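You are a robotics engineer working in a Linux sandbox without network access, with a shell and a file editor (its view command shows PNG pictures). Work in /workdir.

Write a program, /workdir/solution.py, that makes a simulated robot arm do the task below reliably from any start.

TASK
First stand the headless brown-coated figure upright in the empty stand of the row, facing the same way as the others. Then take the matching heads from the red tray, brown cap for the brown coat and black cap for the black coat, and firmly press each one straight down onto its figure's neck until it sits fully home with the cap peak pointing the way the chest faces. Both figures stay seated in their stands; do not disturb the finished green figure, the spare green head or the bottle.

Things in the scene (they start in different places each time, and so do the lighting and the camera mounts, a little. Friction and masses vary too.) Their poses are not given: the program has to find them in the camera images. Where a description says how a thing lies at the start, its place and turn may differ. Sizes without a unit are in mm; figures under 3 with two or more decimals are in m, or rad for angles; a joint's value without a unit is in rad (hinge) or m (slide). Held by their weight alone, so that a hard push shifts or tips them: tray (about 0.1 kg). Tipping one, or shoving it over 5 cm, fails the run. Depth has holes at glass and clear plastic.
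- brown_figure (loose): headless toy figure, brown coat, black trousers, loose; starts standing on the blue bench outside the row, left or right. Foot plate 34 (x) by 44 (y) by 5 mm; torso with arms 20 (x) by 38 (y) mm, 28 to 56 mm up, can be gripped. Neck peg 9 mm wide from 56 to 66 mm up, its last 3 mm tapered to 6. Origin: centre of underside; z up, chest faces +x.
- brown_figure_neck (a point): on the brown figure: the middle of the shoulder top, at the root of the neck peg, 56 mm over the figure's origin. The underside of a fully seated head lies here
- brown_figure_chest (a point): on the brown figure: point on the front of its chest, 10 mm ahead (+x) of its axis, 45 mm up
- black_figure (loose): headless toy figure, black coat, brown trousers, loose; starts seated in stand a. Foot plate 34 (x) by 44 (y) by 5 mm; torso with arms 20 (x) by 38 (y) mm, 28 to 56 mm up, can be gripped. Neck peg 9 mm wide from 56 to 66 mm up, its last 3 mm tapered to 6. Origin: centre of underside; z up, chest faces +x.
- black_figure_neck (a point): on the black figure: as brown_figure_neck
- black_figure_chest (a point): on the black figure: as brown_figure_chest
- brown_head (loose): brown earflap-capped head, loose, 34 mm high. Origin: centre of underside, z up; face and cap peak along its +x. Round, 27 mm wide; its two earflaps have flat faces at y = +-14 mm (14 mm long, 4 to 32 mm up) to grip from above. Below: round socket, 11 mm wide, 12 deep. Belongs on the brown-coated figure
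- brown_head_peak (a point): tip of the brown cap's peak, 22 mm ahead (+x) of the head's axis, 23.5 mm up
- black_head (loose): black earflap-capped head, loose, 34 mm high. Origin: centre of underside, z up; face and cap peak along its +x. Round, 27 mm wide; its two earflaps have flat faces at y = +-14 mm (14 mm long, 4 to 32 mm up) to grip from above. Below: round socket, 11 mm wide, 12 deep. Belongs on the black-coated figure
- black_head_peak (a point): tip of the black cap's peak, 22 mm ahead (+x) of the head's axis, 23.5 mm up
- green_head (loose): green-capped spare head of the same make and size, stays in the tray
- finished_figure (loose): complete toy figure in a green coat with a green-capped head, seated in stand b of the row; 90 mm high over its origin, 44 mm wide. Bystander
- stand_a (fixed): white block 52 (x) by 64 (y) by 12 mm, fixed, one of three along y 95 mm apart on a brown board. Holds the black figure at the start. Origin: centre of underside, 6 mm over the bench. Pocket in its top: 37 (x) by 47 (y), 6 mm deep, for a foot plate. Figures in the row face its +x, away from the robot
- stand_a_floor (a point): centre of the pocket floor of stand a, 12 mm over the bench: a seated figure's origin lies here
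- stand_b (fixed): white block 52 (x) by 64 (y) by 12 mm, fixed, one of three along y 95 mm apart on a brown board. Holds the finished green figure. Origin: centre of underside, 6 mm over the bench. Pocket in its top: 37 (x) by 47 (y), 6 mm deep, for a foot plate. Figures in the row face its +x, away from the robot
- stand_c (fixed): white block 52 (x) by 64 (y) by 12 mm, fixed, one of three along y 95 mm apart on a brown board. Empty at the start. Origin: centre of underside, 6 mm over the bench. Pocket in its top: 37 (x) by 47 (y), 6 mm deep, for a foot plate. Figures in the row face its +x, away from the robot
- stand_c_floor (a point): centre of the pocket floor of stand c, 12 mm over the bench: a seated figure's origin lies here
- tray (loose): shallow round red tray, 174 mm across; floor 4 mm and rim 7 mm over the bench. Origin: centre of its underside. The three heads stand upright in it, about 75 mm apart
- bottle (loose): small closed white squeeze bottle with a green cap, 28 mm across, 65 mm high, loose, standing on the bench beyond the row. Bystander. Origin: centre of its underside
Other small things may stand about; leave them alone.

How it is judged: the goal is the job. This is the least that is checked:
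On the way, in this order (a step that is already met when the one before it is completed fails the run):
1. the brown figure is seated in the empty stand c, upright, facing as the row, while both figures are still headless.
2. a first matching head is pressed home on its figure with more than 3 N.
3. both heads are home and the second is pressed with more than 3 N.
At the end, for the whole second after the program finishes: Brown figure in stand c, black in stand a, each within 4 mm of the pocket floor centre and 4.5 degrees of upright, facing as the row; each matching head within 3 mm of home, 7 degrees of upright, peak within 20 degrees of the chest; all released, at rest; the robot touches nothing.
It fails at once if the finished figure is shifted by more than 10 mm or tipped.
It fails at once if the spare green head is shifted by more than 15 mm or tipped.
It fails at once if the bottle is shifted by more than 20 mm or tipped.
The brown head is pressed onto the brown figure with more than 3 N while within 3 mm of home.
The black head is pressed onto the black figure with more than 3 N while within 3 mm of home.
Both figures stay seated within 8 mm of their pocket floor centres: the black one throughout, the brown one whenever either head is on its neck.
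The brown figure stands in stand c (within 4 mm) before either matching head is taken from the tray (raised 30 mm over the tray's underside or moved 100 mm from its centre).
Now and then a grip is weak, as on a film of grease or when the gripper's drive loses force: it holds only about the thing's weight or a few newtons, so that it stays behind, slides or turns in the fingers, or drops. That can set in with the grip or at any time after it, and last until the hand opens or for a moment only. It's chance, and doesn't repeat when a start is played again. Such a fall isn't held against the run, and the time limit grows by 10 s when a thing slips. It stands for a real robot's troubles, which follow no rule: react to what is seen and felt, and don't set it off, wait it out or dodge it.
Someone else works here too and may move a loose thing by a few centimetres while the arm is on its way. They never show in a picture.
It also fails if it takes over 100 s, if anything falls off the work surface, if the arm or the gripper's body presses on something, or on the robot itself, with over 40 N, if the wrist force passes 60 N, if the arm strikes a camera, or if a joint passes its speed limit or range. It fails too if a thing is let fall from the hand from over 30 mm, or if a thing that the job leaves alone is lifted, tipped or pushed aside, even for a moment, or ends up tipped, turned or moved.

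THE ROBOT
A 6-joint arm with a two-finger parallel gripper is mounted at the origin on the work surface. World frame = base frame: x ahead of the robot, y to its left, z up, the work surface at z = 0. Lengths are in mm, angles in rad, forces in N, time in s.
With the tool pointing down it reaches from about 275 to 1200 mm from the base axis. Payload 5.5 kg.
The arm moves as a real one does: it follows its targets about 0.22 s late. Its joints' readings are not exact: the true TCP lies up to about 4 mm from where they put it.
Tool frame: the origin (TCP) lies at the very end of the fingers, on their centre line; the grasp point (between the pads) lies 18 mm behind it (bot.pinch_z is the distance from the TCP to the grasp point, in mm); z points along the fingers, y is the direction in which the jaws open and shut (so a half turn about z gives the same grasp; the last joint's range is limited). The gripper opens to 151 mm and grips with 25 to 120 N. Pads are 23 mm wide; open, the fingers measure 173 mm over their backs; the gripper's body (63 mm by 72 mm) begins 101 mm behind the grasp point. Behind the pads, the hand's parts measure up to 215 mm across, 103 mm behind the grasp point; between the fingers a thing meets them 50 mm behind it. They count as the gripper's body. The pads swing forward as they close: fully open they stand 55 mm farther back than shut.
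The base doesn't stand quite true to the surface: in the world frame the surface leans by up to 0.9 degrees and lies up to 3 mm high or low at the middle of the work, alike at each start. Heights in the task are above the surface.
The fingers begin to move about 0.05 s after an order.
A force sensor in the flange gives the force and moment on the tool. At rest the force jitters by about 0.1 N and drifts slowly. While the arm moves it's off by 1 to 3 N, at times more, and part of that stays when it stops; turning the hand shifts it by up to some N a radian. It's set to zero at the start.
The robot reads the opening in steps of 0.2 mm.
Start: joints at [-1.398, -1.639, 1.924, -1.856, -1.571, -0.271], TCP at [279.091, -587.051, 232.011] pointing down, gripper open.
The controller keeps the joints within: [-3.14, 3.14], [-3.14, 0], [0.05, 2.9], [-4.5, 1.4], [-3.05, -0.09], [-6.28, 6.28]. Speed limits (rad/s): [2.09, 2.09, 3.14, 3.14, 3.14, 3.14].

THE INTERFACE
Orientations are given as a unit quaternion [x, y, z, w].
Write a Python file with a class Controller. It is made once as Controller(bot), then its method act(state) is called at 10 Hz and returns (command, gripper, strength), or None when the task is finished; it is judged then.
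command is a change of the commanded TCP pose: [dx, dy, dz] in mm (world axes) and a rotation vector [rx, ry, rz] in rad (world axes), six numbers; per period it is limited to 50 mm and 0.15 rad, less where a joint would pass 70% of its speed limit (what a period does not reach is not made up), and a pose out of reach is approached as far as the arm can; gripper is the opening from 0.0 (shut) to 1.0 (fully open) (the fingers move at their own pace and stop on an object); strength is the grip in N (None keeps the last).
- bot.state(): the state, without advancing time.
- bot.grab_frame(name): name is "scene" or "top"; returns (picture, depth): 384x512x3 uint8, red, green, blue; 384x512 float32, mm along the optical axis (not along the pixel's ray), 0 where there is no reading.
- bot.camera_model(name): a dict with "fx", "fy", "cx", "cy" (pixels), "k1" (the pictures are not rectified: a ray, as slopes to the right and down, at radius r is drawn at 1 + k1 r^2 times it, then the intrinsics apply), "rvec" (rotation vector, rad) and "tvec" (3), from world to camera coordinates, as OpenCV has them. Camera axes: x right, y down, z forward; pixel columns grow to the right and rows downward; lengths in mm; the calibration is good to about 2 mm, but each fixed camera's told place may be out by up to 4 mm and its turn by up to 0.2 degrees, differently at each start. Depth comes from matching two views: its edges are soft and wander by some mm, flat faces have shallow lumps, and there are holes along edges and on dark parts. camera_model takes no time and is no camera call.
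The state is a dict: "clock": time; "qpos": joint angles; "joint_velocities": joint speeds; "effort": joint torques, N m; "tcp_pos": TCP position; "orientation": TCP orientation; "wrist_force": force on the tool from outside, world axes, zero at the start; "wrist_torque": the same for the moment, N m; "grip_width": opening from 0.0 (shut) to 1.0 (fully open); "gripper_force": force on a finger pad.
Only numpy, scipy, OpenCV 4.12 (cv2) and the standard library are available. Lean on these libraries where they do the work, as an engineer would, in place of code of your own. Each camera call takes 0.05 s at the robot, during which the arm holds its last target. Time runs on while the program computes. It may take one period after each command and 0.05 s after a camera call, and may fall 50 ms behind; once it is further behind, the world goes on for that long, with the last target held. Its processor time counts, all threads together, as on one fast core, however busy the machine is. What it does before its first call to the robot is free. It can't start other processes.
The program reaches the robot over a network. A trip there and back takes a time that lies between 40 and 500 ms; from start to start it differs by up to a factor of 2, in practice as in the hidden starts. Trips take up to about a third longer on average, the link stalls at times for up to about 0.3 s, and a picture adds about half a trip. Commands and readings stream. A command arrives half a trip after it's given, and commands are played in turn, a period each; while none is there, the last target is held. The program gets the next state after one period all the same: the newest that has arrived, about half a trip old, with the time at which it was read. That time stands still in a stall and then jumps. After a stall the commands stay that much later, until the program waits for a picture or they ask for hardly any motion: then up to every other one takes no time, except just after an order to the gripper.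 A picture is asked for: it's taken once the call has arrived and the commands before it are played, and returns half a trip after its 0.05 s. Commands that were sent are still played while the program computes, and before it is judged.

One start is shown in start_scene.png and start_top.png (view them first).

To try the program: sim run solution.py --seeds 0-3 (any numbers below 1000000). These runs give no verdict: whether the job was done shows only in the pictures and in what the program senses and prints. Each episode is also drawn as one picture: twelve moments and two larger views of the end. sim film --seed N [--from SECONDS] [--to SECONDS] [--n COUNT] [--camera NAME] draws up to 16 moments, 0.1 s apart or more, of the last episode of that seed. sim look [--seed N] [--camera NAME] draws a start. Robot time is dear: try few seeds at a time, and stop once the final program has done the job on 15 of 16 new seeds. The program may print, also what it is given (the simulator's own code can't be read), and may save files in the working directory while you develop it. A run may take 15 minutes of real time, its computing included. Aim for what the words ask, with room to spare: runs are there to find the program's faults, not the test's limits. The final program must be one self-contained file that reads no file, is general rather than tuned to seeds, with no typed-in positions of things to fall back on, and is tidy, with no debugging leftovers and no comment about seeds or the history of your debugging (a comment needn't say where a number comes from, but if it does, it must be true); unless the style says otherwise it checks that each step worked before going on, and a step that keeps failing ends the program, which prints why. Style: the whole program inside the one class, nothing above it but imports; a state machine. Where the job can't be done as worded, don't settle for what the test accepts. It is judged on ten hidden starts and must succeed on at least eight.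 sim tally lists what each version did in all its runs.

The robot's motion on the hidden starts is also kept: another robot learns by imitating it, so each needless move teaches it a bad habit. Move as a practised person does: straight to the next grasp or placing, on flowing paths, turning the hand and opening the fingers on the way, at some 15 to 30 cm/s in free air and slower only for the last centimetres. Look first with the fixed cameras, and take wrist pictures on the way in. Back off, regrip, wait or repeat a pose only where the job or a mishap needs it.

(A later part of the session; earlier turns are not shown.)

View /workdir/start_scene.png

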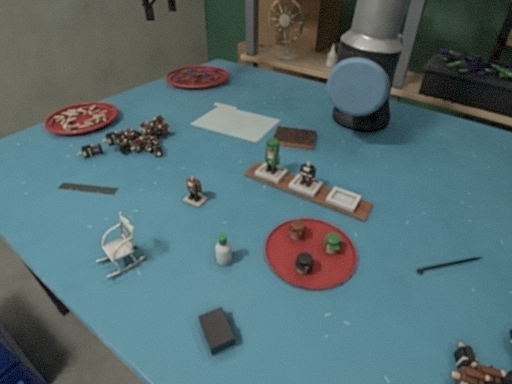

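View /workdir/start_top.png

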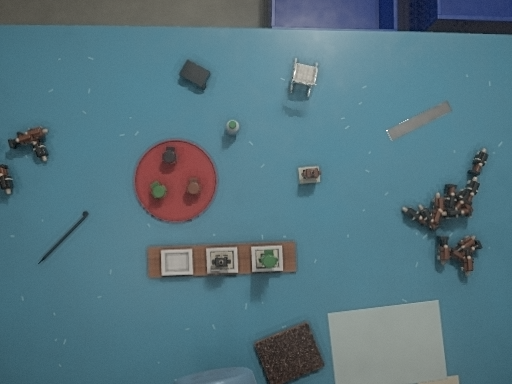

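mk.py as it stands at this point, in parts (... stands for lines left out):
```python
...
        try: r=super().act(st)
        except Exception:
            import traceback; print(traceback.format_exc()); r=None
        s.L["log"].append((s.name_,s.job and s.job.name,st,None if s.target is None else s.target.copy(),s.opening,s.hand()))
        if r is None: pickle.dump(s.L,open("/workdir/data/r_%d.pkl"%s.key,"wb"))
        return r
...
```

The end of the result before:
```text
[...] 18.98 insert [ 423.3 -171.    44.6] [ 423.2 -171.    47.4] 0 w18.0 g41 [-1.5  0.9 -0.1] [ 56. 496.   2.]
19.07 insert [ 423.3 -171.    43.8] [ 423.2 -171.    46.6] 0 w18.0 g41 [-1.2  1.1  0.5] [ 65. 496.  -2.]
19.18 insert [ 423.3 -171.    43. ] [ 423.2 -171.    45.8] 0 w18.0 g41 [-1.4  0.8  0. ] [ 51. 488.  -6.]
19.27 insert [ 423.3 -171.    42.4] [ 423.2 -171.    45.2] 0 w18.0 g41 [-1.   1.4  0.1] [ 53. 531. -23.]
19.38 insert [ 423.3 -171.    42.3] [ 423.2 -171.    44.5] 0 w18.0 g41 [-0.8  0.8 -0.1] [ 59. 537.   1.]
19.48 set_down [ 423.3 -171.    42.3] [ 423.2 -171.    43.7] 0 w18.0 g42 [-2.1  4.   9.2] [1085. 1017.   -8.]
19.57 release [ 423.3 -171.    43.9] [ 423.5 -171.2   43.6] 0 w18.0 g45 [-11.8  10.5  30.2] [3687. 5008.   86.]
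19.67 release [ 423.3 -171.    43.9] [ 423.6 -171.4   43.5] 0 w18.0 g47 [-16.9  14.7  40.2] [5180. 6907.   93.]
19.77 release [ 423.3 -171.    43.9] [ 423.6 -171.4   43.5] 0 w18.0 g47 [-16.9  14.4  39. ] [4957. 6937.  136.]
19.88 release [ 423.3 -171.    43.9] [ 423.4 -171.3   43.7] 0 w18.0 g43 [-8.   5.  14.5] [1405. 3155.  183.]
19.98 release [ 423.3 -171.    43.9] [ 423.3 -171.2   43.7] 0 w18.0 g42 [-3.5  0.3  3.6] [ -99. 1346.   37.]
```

```bash
cd /workdir; cp solution.py v1.py; python3 - <<'E'
s=open("solution.py").read()
def between(a,b,new):
    global s
    i=s.index(a);j=s.index(b,i);s=s[:i]+new+s[j:]
def rep(a,b):
    global s
    assert a in s,a
    s=s.replace(a,b)
rep("from collections import Counter","from collections import Counter, deque")
between("    Each of the three things","    All poses are",'''    After the `survey`, each of the three things goes through the states

        choose -> approach -> grasp -> carry -> align -> insert -> press or set_down -> release -> check

    and mishaps lead to `catch`, `regrip`, `put_back`, `relocate` and `stand_up`. A state is a
    generator that sets the hand's target, yields once per period and returns the next state.

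''')
rep("52.0, 40.0\n","52.0, 30.0\n")
rep("TOUCH, PRESS = 4.0, 9.0","TOUCH, PRESS, LIMP = 3.5, 9.0, 4.0")
rep('''        self.bench_rot = self.bench_shift = self.target = self.job = None
        self.opening = self.FULL_OPENING
''','''        self.bench_rot = self.bench_shift = self.first_top = self.backdrop = self.job = None
        self.target, self.pitch, self.opening = np.zeros(4), 0.0, self.FULL_OPENING
        self.forces, self.rest_force = deque(maxlen=5), 0.0
''')
rep('''        self.now = state
        while''','''        self.now = state
        self.forces.append(state["wrist_force"][2])
        while''')
rep('''            yield
            return self.stop(f"cannot find {missing}")
        self.register(scene, blobs)
        self.tell_facing(top, scene)
        self.backdrop = scene
''','''            yield
            return self.stop(f"cannot find {missing}")
        self.register(scene, blobs)
        self.tell_facing(scene, top)
        self.first_top, self.backdrop = top, scene
''')
between("    def approach(self):","    # ------------------------------------------------------------------ the job in hand",'''    def approach(self):
        """Come in over the thing, and see where it is by now and where the fingers really are."""
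        job, thing = self.job, self.job.thing
        self.opening = self.OPENING
        yaw = self.grasp_yaw(thing.pose[3] + job.grasp_turn, self.wrap(self.seat()[3] - thing.pose[3]))
        yield from self.travel(self.told(np.r_[thing.pose[:2], thing.pose[2] + thing.height + 30, yaw]))
        yield from self.wait(1)
        shot = self.look("scene")
        self.sight_fingers(shot)
        place = self.track(shot)
        if place is None:
            self.report(f"the {job.name} is not where it was")
            return self.relocate
        moved = self.apart(place, thing.pose)
        thing.pose = np.r_[place, thing.pose[2:]]
        if moved > 5:
            self.report(f"the {job.name} has been moved by {moved:.0f} mm")
            return self.approach
        return self.grasp

    def grasp(self):
        job, pose = self.job, self.job.thing.pose
        yield from self.slide(self.told(np.r_[pose[:2], pose[2] + job.grasp_height, self.target[3]]))
        yield from self.wait(1)
        yield from self.close()
        if not self.holding():
            self.report(f"missed the {job.name}")
            return self.relocate
        hand = self.hand()
        job.picked_at, job.hang, job.slipped = self.target.copy(), hand[2] - pose[2], False
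        job.turn = job.grasp_turn + np.pi * round((hand[3] - pose[3] - job.grasp_turn) / np.pi)
        job.shift = ((pose - hand)[:2] - self.offset(hand)) @ self.axis(hand[3])
        if not job.is_head:
            # The jaws centre the figure one way only; along the pads it stays where it stood.
            self.forget(6, 10.0)
            self.observe(self.axis(hand[3]) @ self.held_rows(hand), self.axis(hand[3]) @ (pose - hand)[:2], 0.8)
        return self.carry

    def carry(self):
        job = self.job
        for _ in self.travel(self.over_seat(job.hover), job.hang):
            if not self.holding():
                return self.lost()
            if self.now["gripper_force"] < self.LIMP and self.apart(self.target, job.picked_at) < 12:
                return self.catch
            yield
        return self.align

    def align(self):
        """Look at the figure over its pocket; a head needs a look only if it may have slipped."""
        job = self.job
        if job.is_head and not job.slipped:
            return self.insert
        yield from self.settle()
        shot = self.look("scene")
        if not self.holding():
            return self.lost()
        if job.slipped:
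            self.sight_slip(shot)
        if not job.is_head:
            self.sight_plate(shot)
        return self.insert

    def insert(self):
        """Feel down into the pocket or onto the peg; if it lands on the edge, try close by."""
        job = self.job
        for nudge in job.search:
            nudge = self.turn(self.seat()[3], 4) @ np.r_[nudge, 0, 0]
            yield from self.slide(self.over_seat(job.entry + 2.5) + nudge)
            touched = yield from self.feel_down(job.entry, job.home)
            if not self.holding():
                return self.lost()
            height = self.hand()[2] - job.hang
            self.report(f"contact {touched} {height:.2f} {self.push():.1f} {job.slipped} g{self.now['gripper_force']:.0f}")  #DBG
            if job.is_head:
                is_in = height < job.home + 2.5
                if job.slipped or not (touched and is_in):
                    yield
                    is_in = self.cap_height(self.look("scene")) < job.home + job.thing.height + 5
                if is_in:
                    return self.press if touched else self.regrip
            elif height < job.home + 3:
                return self.set_down if touched else self.release
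            else:
                self.observe(np.eye(8)[7], job.entry - height, 0.4)
            self.report(f"the {job.name} landed on the edge")
            job.hang = self.hand()[2] - job.entry if job.is_head else job.hang
            yield from self.slide(np.r_[self.target[:2], self.hand()[2] + 2.5, self.target[3]])
        return self.put_back

    def set_down(self):
        """The figure stands on the pocket floor, which tells its height and roughly its place."""
        job, hand = self.job, self.hand()
        self.observe(np.eye(8)[7], job.home - (hand[2] - job.hang), 0.3)
        for row, error in zip(self.held_rows(hand), (self.seat() - hand)[:2]):
            self.observe(row, error, 1.0)
        yield
        return self.release

    def press(self):
        """Push the head home, and make sure by the force that it was pressed."""
        job = self.job
        start = self.hand()[2]
        while self.push() < self.PRESS:
            if not self.holding() or self.hand()[2] < start - 2.5:
                return self.regrip
            self.target[2] = self.hand()[2] - 0.8
            yield
        self.report(f"pressed the {job.name} with {self.push():.0f} N")
        yield
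        return self.release

    def release(self):
        job, hand, seat = self.job, self.hand(), self.seat()
        if not job.is_head:
            place = (hand + np.r_[self.held_rows(hand) @ self.estimate, 0, 0] - seat) @ self.turn(seat[3], 4)
            seat = seat + self.turn(seat[3], 4) @ np.r_[np.clip(place[:2], -1.5, 1.5), 0, 0]
            self.report(f"placed {place[:2]} est {self.estimate}")  #DBG
        job.thing.pose = seat
        self.opening, self.target[2] = self.OPENING, hand[2]
        yield from self.wait(2)
        clear = job.home + job.thing.height + (20 if job.is_head else 35)
        yield from self.slide(np.r_[self.target[:2], clear, self.target[3]])
        return self.check

    def check(self):
        """See that the thing sits in its seat, and that the figure faces as the row does."""
        job, thing = self.job, self.job.thing
        yield
        shot = self.look("scene")
        job.last_seen, job.seen_at = shot, thing.pose.copy()
        if job.is_head:
            error = abs(self.cap_height(shot) - job.home - thing.height)
        else:
            seen = self.fit(shot, thing.parts, thing.pose, self.sideways(thing.pose) + self.RISE,
                            self.others(job.name), rounds=4)[0]
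            top = self.points_near(shot, thing.pose, 24, job.home + 40, job.home + 70)
            error = np.linalg.norm(seen.pose - thing.pose + (0, 0, 1.5, 0)) if len(top) > 40 else np.inf
        self.report(f"check {error:.1f}")  #DBG
        if error > 4.5:
            self.report(f"the {job.name} is not seated")
            return self.relocate
        if not job.is_head:
            self.tell_facing(shot, leaning=0.15)
            if np.cos(thing.pose[3] - self.seat()[3]) < 0:
                self.report("the figure faces backward")
                return self.approach
        self.jobs.remove(job)
        return self.choose

    def catch(self):
        """The grip has gone limp on lifting: go back down and take hold again."""
        job = self.job
        self.report(f"the grip on the {job.name} is limp")
        yield from self.slide(np.r_[job.picked_at[:2], self.target[2], job.picked_at[3]])
        yield from self.settle()
        if not self.holding():
            self.opening = self.OPENING
            yield from self.wait(3)
            return self.approach
        if self.now["gripper_force"] > self.LIMP:
            return self.carry
        yield from self.slide(job.picked_at)
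        yield from self.wait(2)
        self.opening = job.width + 14
        yield from self.wait(3)
        return self.grasp

    def regrip(self):
        """The head is on its neck but slides in the fingers: take a fresh hold to press it."""
        job = self.job
        self.report(f"the {job.name} slides in the fingers")
        self.opening = job.width + 10
        yield from self.wait(2)
        yield from self.slide(np.r_[self.target[:2], job.home + job.grasp_height, self.target[3]])
        yield from self.wait(1)
        yield from self.close()
        return self.press if self.holding() else self.lost()

    def put_back(self):
        """The thing will not go in as it is held: stand it where it came from and begin again."""
        job = self.job
        self.report(f"the {job.name} does not go in")
        floor = job.thing.pose[2]
        yield from self.travel(np.r_[job.picked_at[:2], floor + job.hang + 10, self.target[3]], job.hang)
        yield from self.feel_down(floor + 4, floor)
        return self.relocate

    def relocate(self):
        """Open, stand aside so that both cameras see the work, and find the thing again."""
        job = self.job
        self.opening = self.OPENING
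        yield from self.wait(2)
        yield from self.slide(np.r_[self.target[:2], max(self.target[2], 125), self.target[3]])
        yield from self.travel(np.r_[340, np.clip(self.target[1] - 220, -480, -280), 170, self.target[3]])
        top, scene = self.look("top"), self.look("scene")
        job.rest = self.find_loose(top, scene)
        if job.rest is None:
            return self.stop(f"cannot find the {job.name} any more")
        if job.rest.tipped:
            self.report(f"the {job.name} has fallen over")
            return self.stand_up
        if not job.is_head:
            self.tell_facing(scene, top)
        job.last_seen, job.seen_at = scene, job.thing.pose.copy()
        return self.approach

    def stand_up(self):
        """Take a fallen thing to a bare spot and right it there: grip it with the hand leaning one
        way and lean the hand the other way, a quarter turn at a time."""
        job, rest = self.job, self.job.rest
        spot = self.bare_spot(rest.grip)
        if spot is None:
            return self.stop(f"no room to stand the {job.name} up")
        crosswise = np.arctan2(spot[1], spot[0]) + np.pi / 2
        swing = (crosswise - rest.grip[3] + np.pi / 2) % np.pi - np.pi / 2
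        yaw = self.grasp_yaw(rest.grip[3], swing)
        side = np.sign(np.cos(yaw - rest.grip[3]))
        level = rest.grip[2] - rest.floor
        hang = max(level - 9, 4)
        yield from self.travel(self.told(np.r_[rest.grip[:2], rest.grip[2] + 50, yaw]))
        yield from self.slide(self.told(np.r_[rest.grip[:2], rest.floor + hang + 12, yaw]))
        job.hang = 0.0
        yield from self.feel_down(rest.floor + hang + 3, rest.floor + hang + 3, beyond=3, held=False)
        yield from self.close()
        job.hang = self.hand()[2] - rest.floor
        if self.width() < 15:
            return self.lost()
        yield from self.travel(self.told(np.r_[spot, job.hang + 5, yaw + swing]), job.hang)
        yield from self.feel_down(0, 0, held=False)
        centre = self.target.copy()
        for angle, next_level in rest.steps:
            if self.width() < 15:
                return self.lost()
            self.opening = self.width() + 12
            yield from self.wait(2)
            centre[2] = level
            yield from self.lean(centre, side * angle / 2)
            yield from self.close()
            job.hang = level = next_level
            yield from self.slide(np.r_[centre[:2], job.grip_at + 22, centre[3]])
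            yield from self.lean(self.target, -side * angle / 2)
            yield from self.slide(np.r_[centre[:2], level + 7, centre[3]])
            yield from self.feel_down(3, 0, beyond=5, held=False)
        self.opening = self.OPENING + 10
        yield from self.wait(3)
        yield from self.slide(np.r_[centre[:2], job.thing.height + 30, centre[3]])
        yield from self.lean(self.target + (0, 0, 30, 0), 0.0)
        job.thing.pose = np.r_[spot, 0, 0]
        return self.relocate

''')
between("    def make_job(self","    def seat(self",'''    def make_job(self, name, shot):
        """A head is held by its earflaps, the figure by chest and back. `entry` is the height at
        which the thing can catch on its seat, `hang` how far it reaches below the fingertips,
        `search` the tries around the seat, first along the camera's view, where it is least sure."""
        thing = self.things[name]
        job = SimpleNamespace(name=name, thing=thing, is_head=name.endswith("head"), last_seen=shot,
                              seen_at=thing.pose.copy(), picked_at=None, rest=None, slipped=False,
                              hang=0.0, turn=0.0, shift=0.0)
        if job.is_head:
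            job.width, job.grasp_height, job.grasp_turn, job.grip_at = 28.0, 11.0, 0.0, 19.0
            job.hover, job.entry, job.home = self.PEG_TIP + 12, self.PEG_TIP, self.NECK
        else:
            job.width, job.grasp_height, job.grasp_turn, job.grip_at = 20.0, 31.0, np.pi / 2, 42.0
            job.hover, job.entry, job.home = 70.0, self.POCKET_RIM, self.POCKET_FLOOR
        job.search = (3.0 if job.is_head else 1.9) * np.array(
            [(0, 0), (1, 0.3), (-1, -0.3), (0, 1), (0, -1), (2, 0.7), (-2, -0.7), (1, -1), (-1, 1),
             (1, 1.5), (-1, -1.5)])
        return job

''')
between("    def holding(self","    # ------------------------------------------------------------------ motion",'''    def holding(self):
        """Whether the thing is between the fingers; notes a grip weak enough to let it slip."""
        self.job.slipped |= self.now["gripper_force"] < 0.5 * self.STRENGTH
        return abs(self.width() - self.job.width + 0.5) < 4

    def lost(self):
        self.report(f"lost the {self.job.name}")
        return self.relocate

    def push(self):
        return self.now["wrist_force"][2] - self.rest_force

    def close(self):
        """Shut the fingers and wait until they have stopped on something."""
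        self.opening, since, last = 0.0, self.now["clock"], np.inf
        while self.now["clock"] < since + 2.0:
            yield
            if self.now["gripper_force"] > 0.5 and abs(self.width() - last) < 1.0:
                return
            last = self.width()

    def feel_down(self, first, last, beyond=2.0, held=True):
        """Lower the thing until it meets something, which is expected with its underside at one
        of the heights `first` and `last`; tell whether it did.

        The readings come late, so the force is bounded by how far the target may run ahead of
        them, and that is least where contact is expected."""
        job, free = self.job, True
        since = self.now["clock"]
        while (self.holding() or not held) and self.now["clock"] < since + 12:
            z = self.hand()[2]
            height = z - job.hang
            if free:
                self.rest_force = np.median(self.forces)
                free = height > first + 3.5
            if self.push() > self.TOUCH and z < self.target[2] + 5:
                self.target[2] = z - 0.2
                return True
            if height < last - beyond:
                break
            expected = first if height > first - 0.4 else last
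            lead = 1.5 if job.slipped else 2.8
            lowest = max(height - lead, min(expected, height) - 0.9) + job.hang
            self.target[2] = np.clip(lowest, self.target[2] - 1.2, self.target[2])
            yield
        return False

''')
between("    def hand(self):","    def wait(self",'''    def hand(self):
        """The fingertips' pose by the arm's readings."""
        x, y, _ = self.bench_rot.T @ Rotation.from_quat(self.now["orientation"]).as_matrix()[:, 1]
        yaw = self.target[3] + self.wrap(np.arctan2(x, -y) - self.target[3])
        return np.r_[self.bench_rot.T @ (self.now["tcp_pos"] - self.bench_shift), yaw]

    def command(self):
        """The step from the pose last sent to the target."""
        pos = self.bench_rot @ self.target[:3] + self.bench_shift
        rot = Rotation.from_matrix(self.bench_rot) * Rotation.from_euler("ZYX", (self.target[3], self.pitch, np.pi))
        step = np.r_[pos - self.sent_pos, (rot * self.sent_rot.inv()).as_rotvec()]
        self.sent_pos, self.sent_rot = pos, rot
        return step

''')
rep('''    def progress(self''','''    def settle(self):
        """Wait until the arm has all but caught up with its target."""
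        since = self.now["clock"]
        while np.linalg.norm((self.hand() - self.target)[:3]) > 2.5 and self.now["clock"] < since + 1.5:
            yield

    def progress(self''')
rep('''    def travel(self''','''    def lean(self, goal, pitch):
        """Tilt the hand about the fingertips' closing line while moving to `goal`."""
        start, tilt = self.target.copy(), self.pitch
        total = self.duration(abs(pitch - tilt) / self.LEAN_RATE)
        for share in self.progress(np.linspace(0, total, int(np.ceil(total / self.PERIOD)) + 1)[1:], total):
            self.target, self.pitch = start + share * (goal - start), tilt + share * (pitch - tilt)
            yield
        yield from self.wait(2)

    def travel(self''')
rep("SPEED, LIFT_SPEED, TURN_RATE, RAMP = 280.0, 200.0, 1.4, 0.4","SPEED, LIFT_SPEED, TURN_RATE, LEAN_RATE, RAMP = 280.0, 200.0, 1.4, 0.7, 0.4")
rep('''        """Move to `goal` on the lowest and roundest arch that clears everything on the bench."""''','''        """Move to `goal` on the lowest and roundest arch that clears everything on the bench. The
        fingers also clear the place of the held thing, in case it stays behind."""''')
rep('''            [(*thing.pose[:2], thing.radius, thing.pose[2] + thing.height)
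             for thing in self.things.values() if thing.height and thing is not held]''','''            [(*thing.pose[:2], thing.radius, thing.pose[2] + thing.height - (hang + 12) * (thing is held))
             for thing in self.things.values() if thing.height]''')
rep('''            moving = path[np.minimum(self.apart(path.T, start), self.apart(path.T, goal)) > 3, :, None]
''','''            sway = [self.apart(path.T, end) + 25 * np.abs(path[:, 3] - end[3]) for end in (start, goal)]
            moving = path[np.minimum(*sway) > 3, :, None]
''')
between("    def sight_fingers(self","    # ------------------------------------------------------------------ finding things",'''    def sight_fingers(self, shot):
        """Measure the arm's offset across the scene camera's view, from the open fingers."""
        lag = self.hand() - self.target
        hand = self.hand() + lag  # the picture is a moment older than the readings
        across = self.sideways(hand)[0] / 0.7
        guess = hand + np.r_[self.offset(hand), 6, 0]
        unsure = self.covariance[1, 1] > 9
        starts = [guess + k * across for k in ((-5, 0, 5) if unsure else (0,))]
        seen = self.fit(shot, self.pad_shape(self.width()), starts, self.sideways(hand) + self.RISE,
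                        backdrop=self.backdrop, below=25, rounds=4)[0]
        self.report(f"fingers {seen.pose - hand} {seen.cost:.2f} lag {lag}")  #DBG
        self.observe(across[:2] @ self.offset_rows(hand), across @ (seen.pose - hand), 0.5 + abs(across @ lag))

    def held_guess(self):
        """Where the held thing should be, and the fingers as a shape beside it."""
        job, hand = self.job, self.hand()
        tips = hand + np.r_[self.offset(hand), 0, 0]
        shift = job.shift if job.is_head else self.estimate[6]
        return tips + np.r_[shift * self.axis(hand[3]), -job.hang, -job.turn], [(self.pad_shape(self.width()), tips)]

    def sight_slip(self, shot):
        """Measure how far the thing has slid down in the fingers."""
        job, (guess, fingers) = self.job, self.held_guess()
        seen = self.fit(shot, job.thing.parts, [guess - (0, 0, k, 0) for k in (0, 6, 12)], self.SLIDE + self.RISE,
                        fingers + self.others(job.name), self.backdrop, rounds=4)[0]
        self.report(f"slip {seen.pose - guess}")  #DBG
        if seen.pose[2] < guess[2] - 3:
            job.hang += guess[2] - seen.pose[2]

    def sight_plate(self, shot):
        """Locate the held figure by its foot plate; an error in its height looks like one in range."""
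        job, hand, (guess, fingers) = self.job, self.hand(), self.held_guess()
        across = self.sideways(guess)[0] / 0.7
        toward = np.array([across[1], -across[0], 0, 0])
        look = dict(around=fingers, backdrop=self.backdrop, below=8, heed=(1, 1, 1, 0.75))
        seen = self.fit(shot, job.thing.parts, [guess + k * toward for k in (-5, 0, 5)], self.SLIDE, rounds=3, **look)
        seen = self.fit(shot, job.thing.parts, seen[0].pose, self.SLIDE, **look)[0]
        self.report(f"plate {seen.pose - guess} {seen.cost:.2f}")  #DBG
        self.forget(7, 1.5 if job.slipped else 0.5)
        ray = guess[:3] - shot.cam.pos
        rows = self.held_rows(hand) - np.outer(ray[:2] / ray[2], np.eye(8)[7])
        for direction, noise in ((across, 0.45), (toward, 0.7)):
            self.observe(direction[:2] @ rows, direction @ (seen.pose - hand), noise)

''')
rep('''        wanted = [job.name for job in self.jobs] or ["brown head", "black head"]
''','')
rep('''            if blob is not None:
                self.put(cap + " head", self.head_shape(cap), self.locate_head(shot, blob, self.TRAY_FLOOR), 20, 34)
            elif cap + " head" in wanted:
                return f"the {cap} head in the tray"
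''','''            if blob is None:
                return f"the {cap} head in the tray"
            parts = self.head_shape(cap)
            self.put(cap + " head", parts, self.locate_head(shot, parts, blob.xy, self.TRAY_FLOOR), 20, 34)
''')
rep("def locate_head(self, shot, blob, floor)","def locate_head(self, shot, parts, xy, floor)")
rep('''        parts, free = self.head_shape(blob.kind), self.SLIDE + [(0, 0, 0, 0.1)]
        around = [(self.things["tray"].parts, self.things["tray"].pose)]
        starts = [np.r_[blob.xy, floor''','''        free = self.SLIDE + [(0, 0, 0, 0.1)]
        around = [(thing.parts, thing.pose) for thing in self.things.values() if thing.height < 30]
        starts = [np.r_[xy, floor''')
between("    def tell_facing(self","    def register(",'''    def tell_facing(self, scene, top=None, leaning=0.0):
        """Turn the brown figure's pose the right way round: by the badge if a broad side shows to
        the scene camera, and by the side to which the toes stick out. `leaning` is the evidence
        so far that the chest is on the camera's side."""
        figure, half = self.things["brown figure"], np.array([0, 0, 0, np.pi])
        view = (scene.cam.pos - figure.pose[:3])[:2]
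        squareness = view @ self.axis(figure.pose[3]) / np.linalg.norm(view)
        pose = figure.pose + half * (squareness < 0)
        parts = self.figure_shape("brown")
        parts[0].layer = 0  # the plate counts as ground here, so that a shadow on it is no toe
        evidence = leaning
        if abs(squareness) > 0.55:
            evidence += np.clip((self.badge_contrast(scene, pose) - 16) / 30, -0.4, 0.4)
        for shot, weight, below in ((scene, 1.0, 20), (top, 0.5, np.inf)):
            if shot is not None and abs(evidence) < 0.4:
                first, second = self.fit(shot, parts, [pose, pose + half], self.SLIDE, below=below, rounds=3)
                evidence += weight * (second.cost - first.cost) * np.cos(first.pose[3] - pose[3])
        self.report(f"facing {squareness:.2f} {evidence:.2f}")  #DBG
        figure.pose = pose + half * (evidence < 0)

''')
between("    def has_moved(self","    # ------------------------------------------------------------------ cameras",'''    def points_near(self, shot, pose, radius, low, high):
        points = self.cloud(shot).reshape(-1, 3)
        points = points[(points[:, 2] > low) & (points[:, 2] < high)]
        return points[self.apart(points.T, pose) < radius]

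    def cap_height(self, shot):
        """The height of whatever tops the figure that the head belongs on."""
        points = self.points_near(shot, self.seat(), 9, self.NECK, self.PEG_TIP + 42)
        self.report(f"cap {len(points)} {np.percentile(points[:, 2], [25, 50, 75]) if len(points) else 0}")  #DBG
        return np.median(points[:, 2]) if len(points) > 5 else np.inf

    def track(self, shot):
        """Where the thing is now: its surface as last seen is slid over the bench until it matches
        the picture. None if it matches nowhere near."""
        job, before, cam = self.job, self.job.last_seen, shot.cam
        points = self.cloud(before)
        above = points[..., 2] - job.seen_at[2]
        on_thing = (above > 8) & (above < job.thing.height + 4) \\
            & (self.apart(points.transpose(2, 0, 1), job.seen_at) < job.thing.radius + 4)
        if on_thing.sum() < 40:
            return job.seen_at[:2]
        some = np.s_[::1 + on_thing.sum() // 250]
        points, colours = points[on_thing][some], before.rgb[on_thing][some]

        def mismatch(shifts):
            moved = points + np.c_[shifts, np.zeros(len(shifts))][:, None]
            pixels = np.float32(self.project(cam, moved))
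            depth = cv2.remap(shot.depth, pixels, None, cv2.INTER_NEAREST)
            gap = depth - (moved - cam.pos) @ cam.rot[2]
            rgb = cv2.remap(shot.rgb, pixels, None, cv2.INTER_LINEAR)
            gain = np.clip(rgb.sum((1, 2)) / colours.sum(), 0.6, 1.4)[:, None, None]
            cost = np.minimum((gap / 8) ** 2, 1) + np.minimum(((rgb / gain - colours) ** 2).mean(2) / 20 ** 2, 1)
            return np.where(gap < -20, 0.9, cost).mean(1)

        def best_of(centre, span, step):
            axis = np.arange(-span, span + step / 2, step)
            shifts = centre + np.dstack(np.meshgrid(axis, axis)).reshape(-1, 2)
            costs = mismatch(shifts)
            return shifts[costs.argmin()], costs.min()

        shift, cost = best_of(job.thing.pose[:2] - job.seen_at[:2], 3, 0.5)
        if cost > 0.6:
            shift, cost = best_of(best_of(np.zeros(2), 48, 4)[0], 4, 0.5)
        self.report(f"track {shift} {cost:.2f} {len(points)}")  #DBG
        if cost > 0.8:
            return None
        return job.seen_at[:2] + shift * (np.linalg.norm(shift) > 2)

    # ------------------------------------------------------------------ things that have fallen

    def find_loose(self, top, scene):
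        """Find the thing wherever it has come to rest, and how it lies. None if it is not seen."""
        job, thing = self.job, self.job.thing
        points = self.cloud(top)
        height, plan = cv2.medianBlur(points[..., 2].copy(), 3), points.transpose(2, 0, 1)
        first = self.cloud(self.first_top)
        arm = cv2.dilate(np.uint8(height > 115), np.ones((7, 7), np.uint8))
        known = cv2.dilate(np.uint8(cv2.medianBlur(first[..., 2].copy(), 3) > 9), np.ones((5, 5), np.uint8))
        near_work = np.min([self.apart(plan, place) for place in self.first_places], 0) < 40
        new = (height > 13) & (arm == 0) & ((known == 0) | near_work | (height > first[..., 2] + 14))
        for other in self.things.values():
            if other.height and other is not thing:
                new &= (self.apart(plan, other.pose) > other.radius + 8) | (height > other.pose[2] + other.height + 8)
        labels, count = ndimage.label(cv2.morphologyEx(np.uint8(new), cv2.MORPH_OPEN, np.ones((3, 3), np.uint8)))
        sizes = np.bincount(labels[self.apart(plan, self.WORK_CENTRE) < 480], minlength=2)[1:]
        if sizes.max() < 60:
            return None
        points = points[(labels == 1 + sizes.argmax()) & (top.depth > 0)]
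        points = points[points[:, 2] > np.percentile(points[:, 2], 20)]
        xy, summit = points[:, :2].mean(0), np.percentile(points[:, 2], 90)

        around, options = self.others(job.name), []
        field = self.disc(26 if job.is_head else 48, 0, 0, self.BLUE, 0)
        field.faces = field.faces[1:2]  # draws nothing, but gives all options the same pixels
        for tilt in self.rests():
            parts, grip = self.lying(thing.parts, tilt, job.grip_at)
            floor = np.clip(summit - np.percentile(np.concatenate([p.corners[:, 2] for p in parts]), 90), 0, 18)
            starts = [np.r_[xy, floor, yaw] for yaw in np.arange(6) * np.pi / 3]
            free = self.SLIDE + self.RISE + [(0, 0, 0, 0.1)]
            seen = self.fit(top, parts + [field], starts, free, around, rounds=3)[0]
            seen = self.fit(top, parts + [field], seen.pose, free, around)[0]
            cost = seen.cost + 0.5 * self.fit(scene, parts + [field], seen.pose, self.SLIDE, around, rounds=2)[0].cost
            options.append((cost + 0.2 * max(-seen.pose[2] - 2, 0), tilt, grip, seen.pose))
            self.report(f"rest {tilt.as_rotvec(degrees=True)} {seen.pose} {seen.cost:.2f} {cost:.2f}")  #DBG
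        _, tilt, grip, pose = min(options, key=lambda option: option[0])
        floor = min((0, self.TRAY_FLOOR, 6, self.POCKET_FLOOR, self.POCKET_RIM), key=lambda z: abs(z - pose[2]))
        if self.apart(pose, self.things["tray"].pose) < 80:
            floor = self.TRAY_FLOOR
        elif self.apart(pose, self.things["board"].pose) > 170:
            floor = 0
        thing.pose = np.r_[pose[:2], floor, pose[3]]
        up = tilt.apply((0, 0, 1))
        if up[2] > 0.9:
            if job.is_head:
                thing.pose = self.locate_head(top, thing.parts, pose[:2], floor)
            return SimpleNamespace(tipped=False)
        if up[2] < -0.9:
            rising, steps = tilt.apply((1, 0, 0)), [(np.pi / 2, 13.5), (np.pi / 2, job.grip_at)]
        else:
            rising, steps = up, [(np.arccos(up[2]), job.grip_at)]
        grip = np.r_[self.placed(grip, thing.pose), pose[3] + np.arctan2(rising[1], rising[0])]
        return SimpleNamespace(tipped=True, floor=floor, grip=grip, steps=steps)

    def rests(self):
        """The ways in which the thing can come to rest: upright, or rolled about its own axis and
        tipped over; a head also on its cap."""
        if self.job.is_head:
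            lying = (0, -90), (55, -90), (-55, -90), (90, -90), (-90, -90), (180, -70), (0, 180)
        else:
            lying = (0, -98), (180, -98), (90, -93), (-90, -93)
        return [Rotation.from_euler("zy", angles, degrees=True) for angles in ((0, 0), *lying)]

    def lying(self, parts, tilt, grip_at):
        """A shape tilted and laid on z = 0 about its middle, and where its grip point then is."""
        middle = tilt.apply((0, 0, self.job.thing.height / 2))
        middle[2] = min(tilt.apply(part.corners)[:, 2].min() for part in parts)
        if tilt.magnitude() == 0:
            return parts, np.array([0, 0, grip_at])
        laid = []
        for part in parts:
            corners = tilt.apply(part.corners) - middle
            laid.append(SimpleNamespace(corners=corners, colour=1.2 * part.colour, layer=4 + corners[:, 2].mean(),
                                        faces=[(face, 1 + i) for i, (face, _) in enumerate(part.faces)]))
        return laid, tilt.apply((0, 0, grip_at)) - middle

    def bare_spot(self, near):
        """The nearest bare place on the bench with room for the hand to lean to either side."""
        points, rgb = self.cloud(self.first_top)[::3, ::3], self.first_top.rgb[::3, ::3]
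        taken = points[(rgb[..., 2] < rgb[..., 0]) & (points[..., 2] > -10)]
        tall = np.array([(*t.pose[:2], t.pose[2] + t.height) for t in self.things.values()
                         if t.height and t is not self.job.thing] + [(*b.xy, b.height) for b in self.clutter])
        spots = np.dstack(np.meshgrid(np.arange(-80, 181, 20), np.arange(-300, 301, 20))).reshape(-1, 2)
        for spot in sorted(spots + self.WORK_CENTRE, key=lambda s: self.apart(s, near)):
            out, sideways = np.abs((tall[:, :2] - spot) @ self.turn(np.arctan2(spot[1], spot[0]), 2)).T
            if self.apart(taken.T, spot).min() > 70 and not ((out < 100) & (sideways < tall[:, 2] + 80)).any():
                return spot
        return None

''')
rep('''        self.jobs = [self.make_job''','''        self.first_places = [thing.pose for name, thing in self.things.items() if name != "board"]
        self.jobs = [self.make_job''')
rep("self.things, self.clutter, self.jobs = {}, [], []","self.things, self.first_places, self.clutter, self.jobs = {}, [], [], []")
open("solution.py","w").write(s)
E
sed -i 's/None if s.target is None else s.target.copy()/s.target.copy()/' mk.py
OMP_NUM_THREADS=1 python3 off.py | grep view | awk '{printf "%s:%s ",$1,$4}'; bash go.sh 2-5 | grep -v "obs\|register\|printed"
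```

```text
0:101 1:168 2:176 3:18 4:7 5:18 6:28 7:1 8:47 9:20 10:2 11:152 12:29 13:83 14:120 15:35 16:59 17:170 18:175 19:141 20:18 21:99 22:29 23:37 seed 2: ran (36.5 s, 0.79 s of it while the program computed)
  peaks (forces smoothed over 0.04 s; joint_speed as a share of its limit): {'wrist_N': 30.43, 'joint_speed': 0.56}; upsets: ['brown_figure was moved 19 mm at 3.9 s']
      0.4 s: facing -1.00 -0.40
      4.5 s: fingers [ 1.12 -2.26  5.16  0.  ] 3.19 lag [-0.18 -0.12  2.06 -0.  ]
      4.5 s: track [16.5 -9. ] 0.36 167
      4.5 s: the brown figure has been moved by 19 mm
      5.2 s: fingers [ 1.18 -2.37  3.81  0.  ] 4.16 lag [-1.48  0.64  0.03 -0.  ]
      5.2 s: track [16.5 -9.5] 0.36 167
     10.1 s: plate [7.12 2.08 0.   0.  ] 0.80
     12.6 s: contact True 12.70 6.7 False g32
     12.7 s: placed [-0.01 -0.52] est [ 7.56  0.65 -0.   -0.    0.    0.   -1.37 -0.47]
     14.0 s: check 2.0
     14.0 s: facing 0.73 0.55
     16.0 s: fingers [7.84 0.4  9.73 0.  ] 2.10 lag [-0.62 -0.09  2.06  0.  ]
     16.0 s: track [-0.5  0. ] 0.24 235
     22.5 s: contact True 68.14 7.0 False g31
     22.6 s: pressed the brown head with 12 N
     24.0 s: cap 17 [100.51 101.   101.09]
     24.0 s: check 1.0
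     26.2 s: fingers [ 7.44  0.82 10.21  0.  ] 4.75 lag [-0.48 -0.14  1.86  0.  ]
     26.2 s: track [-0.5  0. ] 0.37 131
     33.7 s: contact True 68.07 9.2 False g31
     33.7 s: pressed the black head with 9 N
     35.0 s: cap 12 [100.51 101.47 101.87]
     35.0 s: check 0.5
     35.1 s: done
seed 3: ran (33.08 s, 0.86 s of it while the program computed)
  peaks (forces smoothed over 0.04 s; joint_speed as a share of its limit): {'wrist_N': 14.46, 'joint_speed': 0.39}; upsets: ['brown_figure was moved 25 mm at 3.3 s']
      0.4 s: facing -0.96 0.40
      4.5 s: fingers [ 2.65 -2.96  9.77  0.  ] 2.63 lag [-0.22 -0.08  2.01  0.  ]
      4.5 s: track [-12.5  21.5] 0.29 189
      4.5 s: the brown figure has been moved by 25 mm
      5.2 s: fingers [ 2.77 -3.1   9.44  0.  ] 3.81 lag [ 0.88 -1.39  0.02  0.  ]
      5.2 s: track [-12.5  21.5] 0.29 189
      8.7 s: plate [ 1.28 -0.26  0.    0.  ] 1.97
     11.4 s: contact True 11.92 6.3 False g32
     11.6 s: placed [ 0.5  -0.19] est [ 3.69 -2.1  -0.    0.    0.   -0.    0.6   0.04]
     13.0 s: check 0.6
     13.0 s: facing 0.90 0.55
     15.0 s: fingers [ 3.67 -2.06 12.16  0.  ] 2.35 lag [-0.4  -0.07  2.02 -0.  ]
     15.0 s: track [-0.5  0. ] 0.22 133
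     20.8 s: contact True 68.14 8.2 False g31
     20.9 s: pressed the black head with 13 N
     22.2 s: cap 24 [100.27 101.   101.9 ]
     22.2 s: check 1.0
     24.1 s: fingers [ 3.72 -2.12  9.68  0.  ] 3.90 lag [-0.49  0.19  1.88  0.  ]
     24.1 s: track [0.5 0. ] 0.16 152
     30.1 s: contact True 67.73 5.9 False g31
     30.3 s: pressed the brown head with 10 N
     31.6 s: cap 16 [ 99.61 100.04 100.38]
     31.6 s: check 2.0
     31.7 s: done
seed 4: ran (38.38 s, 0.77 s of it while the program computed)
  peaks (forces smoothed over 0.04 s; joint_speed as a share of its limit): {'wrist_N': 14.58, 'joint_speed': 0.38}
      0.5 s: facing -0.99 0.40
      5.2 s: fingers [ 0.24 -0.57  9.94  0.  ] 3.04 lag [-0.19 -0.12  1.74 -0.  ]
      5.2 s: track [-0.5 -0.5] 0.35 228
      9.0 s: plate [-0.98 -0.79  0.    0.  ] 1.76
     12.0 s: contact True 11.62 5.8 False g32
     12.1 s: placed [0.51 0.04] est [-0.52 -0.91 -0.   -0.    0.    0.    0.04  0.25]
     13.6 s: check 0.6
     13.6 s: facing 0.82 0.55
     15.6 s: fingers [ 0.22 -1.56 11.02  0.  ] 1.73 lag [-0.26  0.25  1.45  0.  ]
     15.6 s: track [-0.5  0. ] 0.20 174
     17.3 s: the grip on the brown head is limp
     24.8 s: contact True 67.56 3.9 False g31
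     25.2 s: pressed the brown head with 11 N
     26.8 s: cap 16 [100.4  100.99 101.68]
     26.8 s: check 1.0
     28.6 s: fingers [-0.42 -1.09  9.26  0.  ] 4.24 lag [-0.47  0.28  1.84 -0.  ]
     28.6 s: track [0.5 0. ] 0.19 236
     35.1 s: contact True 67.50 4.6 False g30
     35.4 s: pressed the black head with 10 N
     36.8 s: cap 14 [ 99.44 100.87 101.01]
     36.8 s: check 1.1
     36.9 s: done
seed 5: ran (35.6 s, 0.69 s of it while the program computed)
  peaks (forces smoothed over 0.04 s; joint_speed as a share of its limit): {'wrist_N': 32.38, 'joint_speed': 0.36}
      0.4 s: facing -0.95 0.40
      5.0 s: fingers [-0.52  1.57  7.46  0.  ] 3.79 lag [-0.19 -0.11  1.8   0.  ]
      5.0 s: track [0. 0.] 0.16 171
      8.4 s: plate [ 0.54 -0.88  0.    0.  ] 2.04
     10.2 s: contact True 17.57 5.8 False g32
     10.2 s: the brown figure landed on the edge
     11.5 s: contact True 17.48 8.2 False g33
     11.5 s: the brown figure landed on the edge
     13.6 s: contact True 11.65 4.4 False g32
     13.7 s: placed [-0.96 -0.42] est [ 1.25  2.09 -0.    0.    0.    0.    0.93  0.43]
     15.1 s: check 1.2
     15.1 s: facing 0.95 0.55
     17.0 s: fingers [0.8  2.53 8.26 0.  ] 2.50 lag [-0.36  0.52  2.03  0.  ]
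     17.0 s: track [ 0.  -0.5] 0.20 174
     22.8 s: contact True 67.79 8.9 False g31
     22.9 s: pressed the black head with 11 N
     24.2 s: cap 20 [101.17 101.76 102.12]
     24.2 s: check 0.2
     26.2 s: fingers [1.64 1.82 9.2  0.  ] 2.11 lag [-0.33  0.36  1.83 -0.  ]
     26.2 s: track [-0.5  0. ] 0.22 183
     32.6 s: contact True 67.70 6.4 False g31
     32.8 s: pressed the brown head with 10 N
     34.1 s: cap 24 [ 99.88 100.57 100.96]
     34.1 s: check 1.4
     34.2 s: done
seed 2 drawn, picture: /workdir/pics/film_40_2.png
seed 3 drawn, picture: /workdir/pics/film_40_3.png
seed 4 drawn, picture: /workdir/pics/film_40_4.png
seed 5 drawn, picture: /workdir/pics/film_40_5.png
4 run
```

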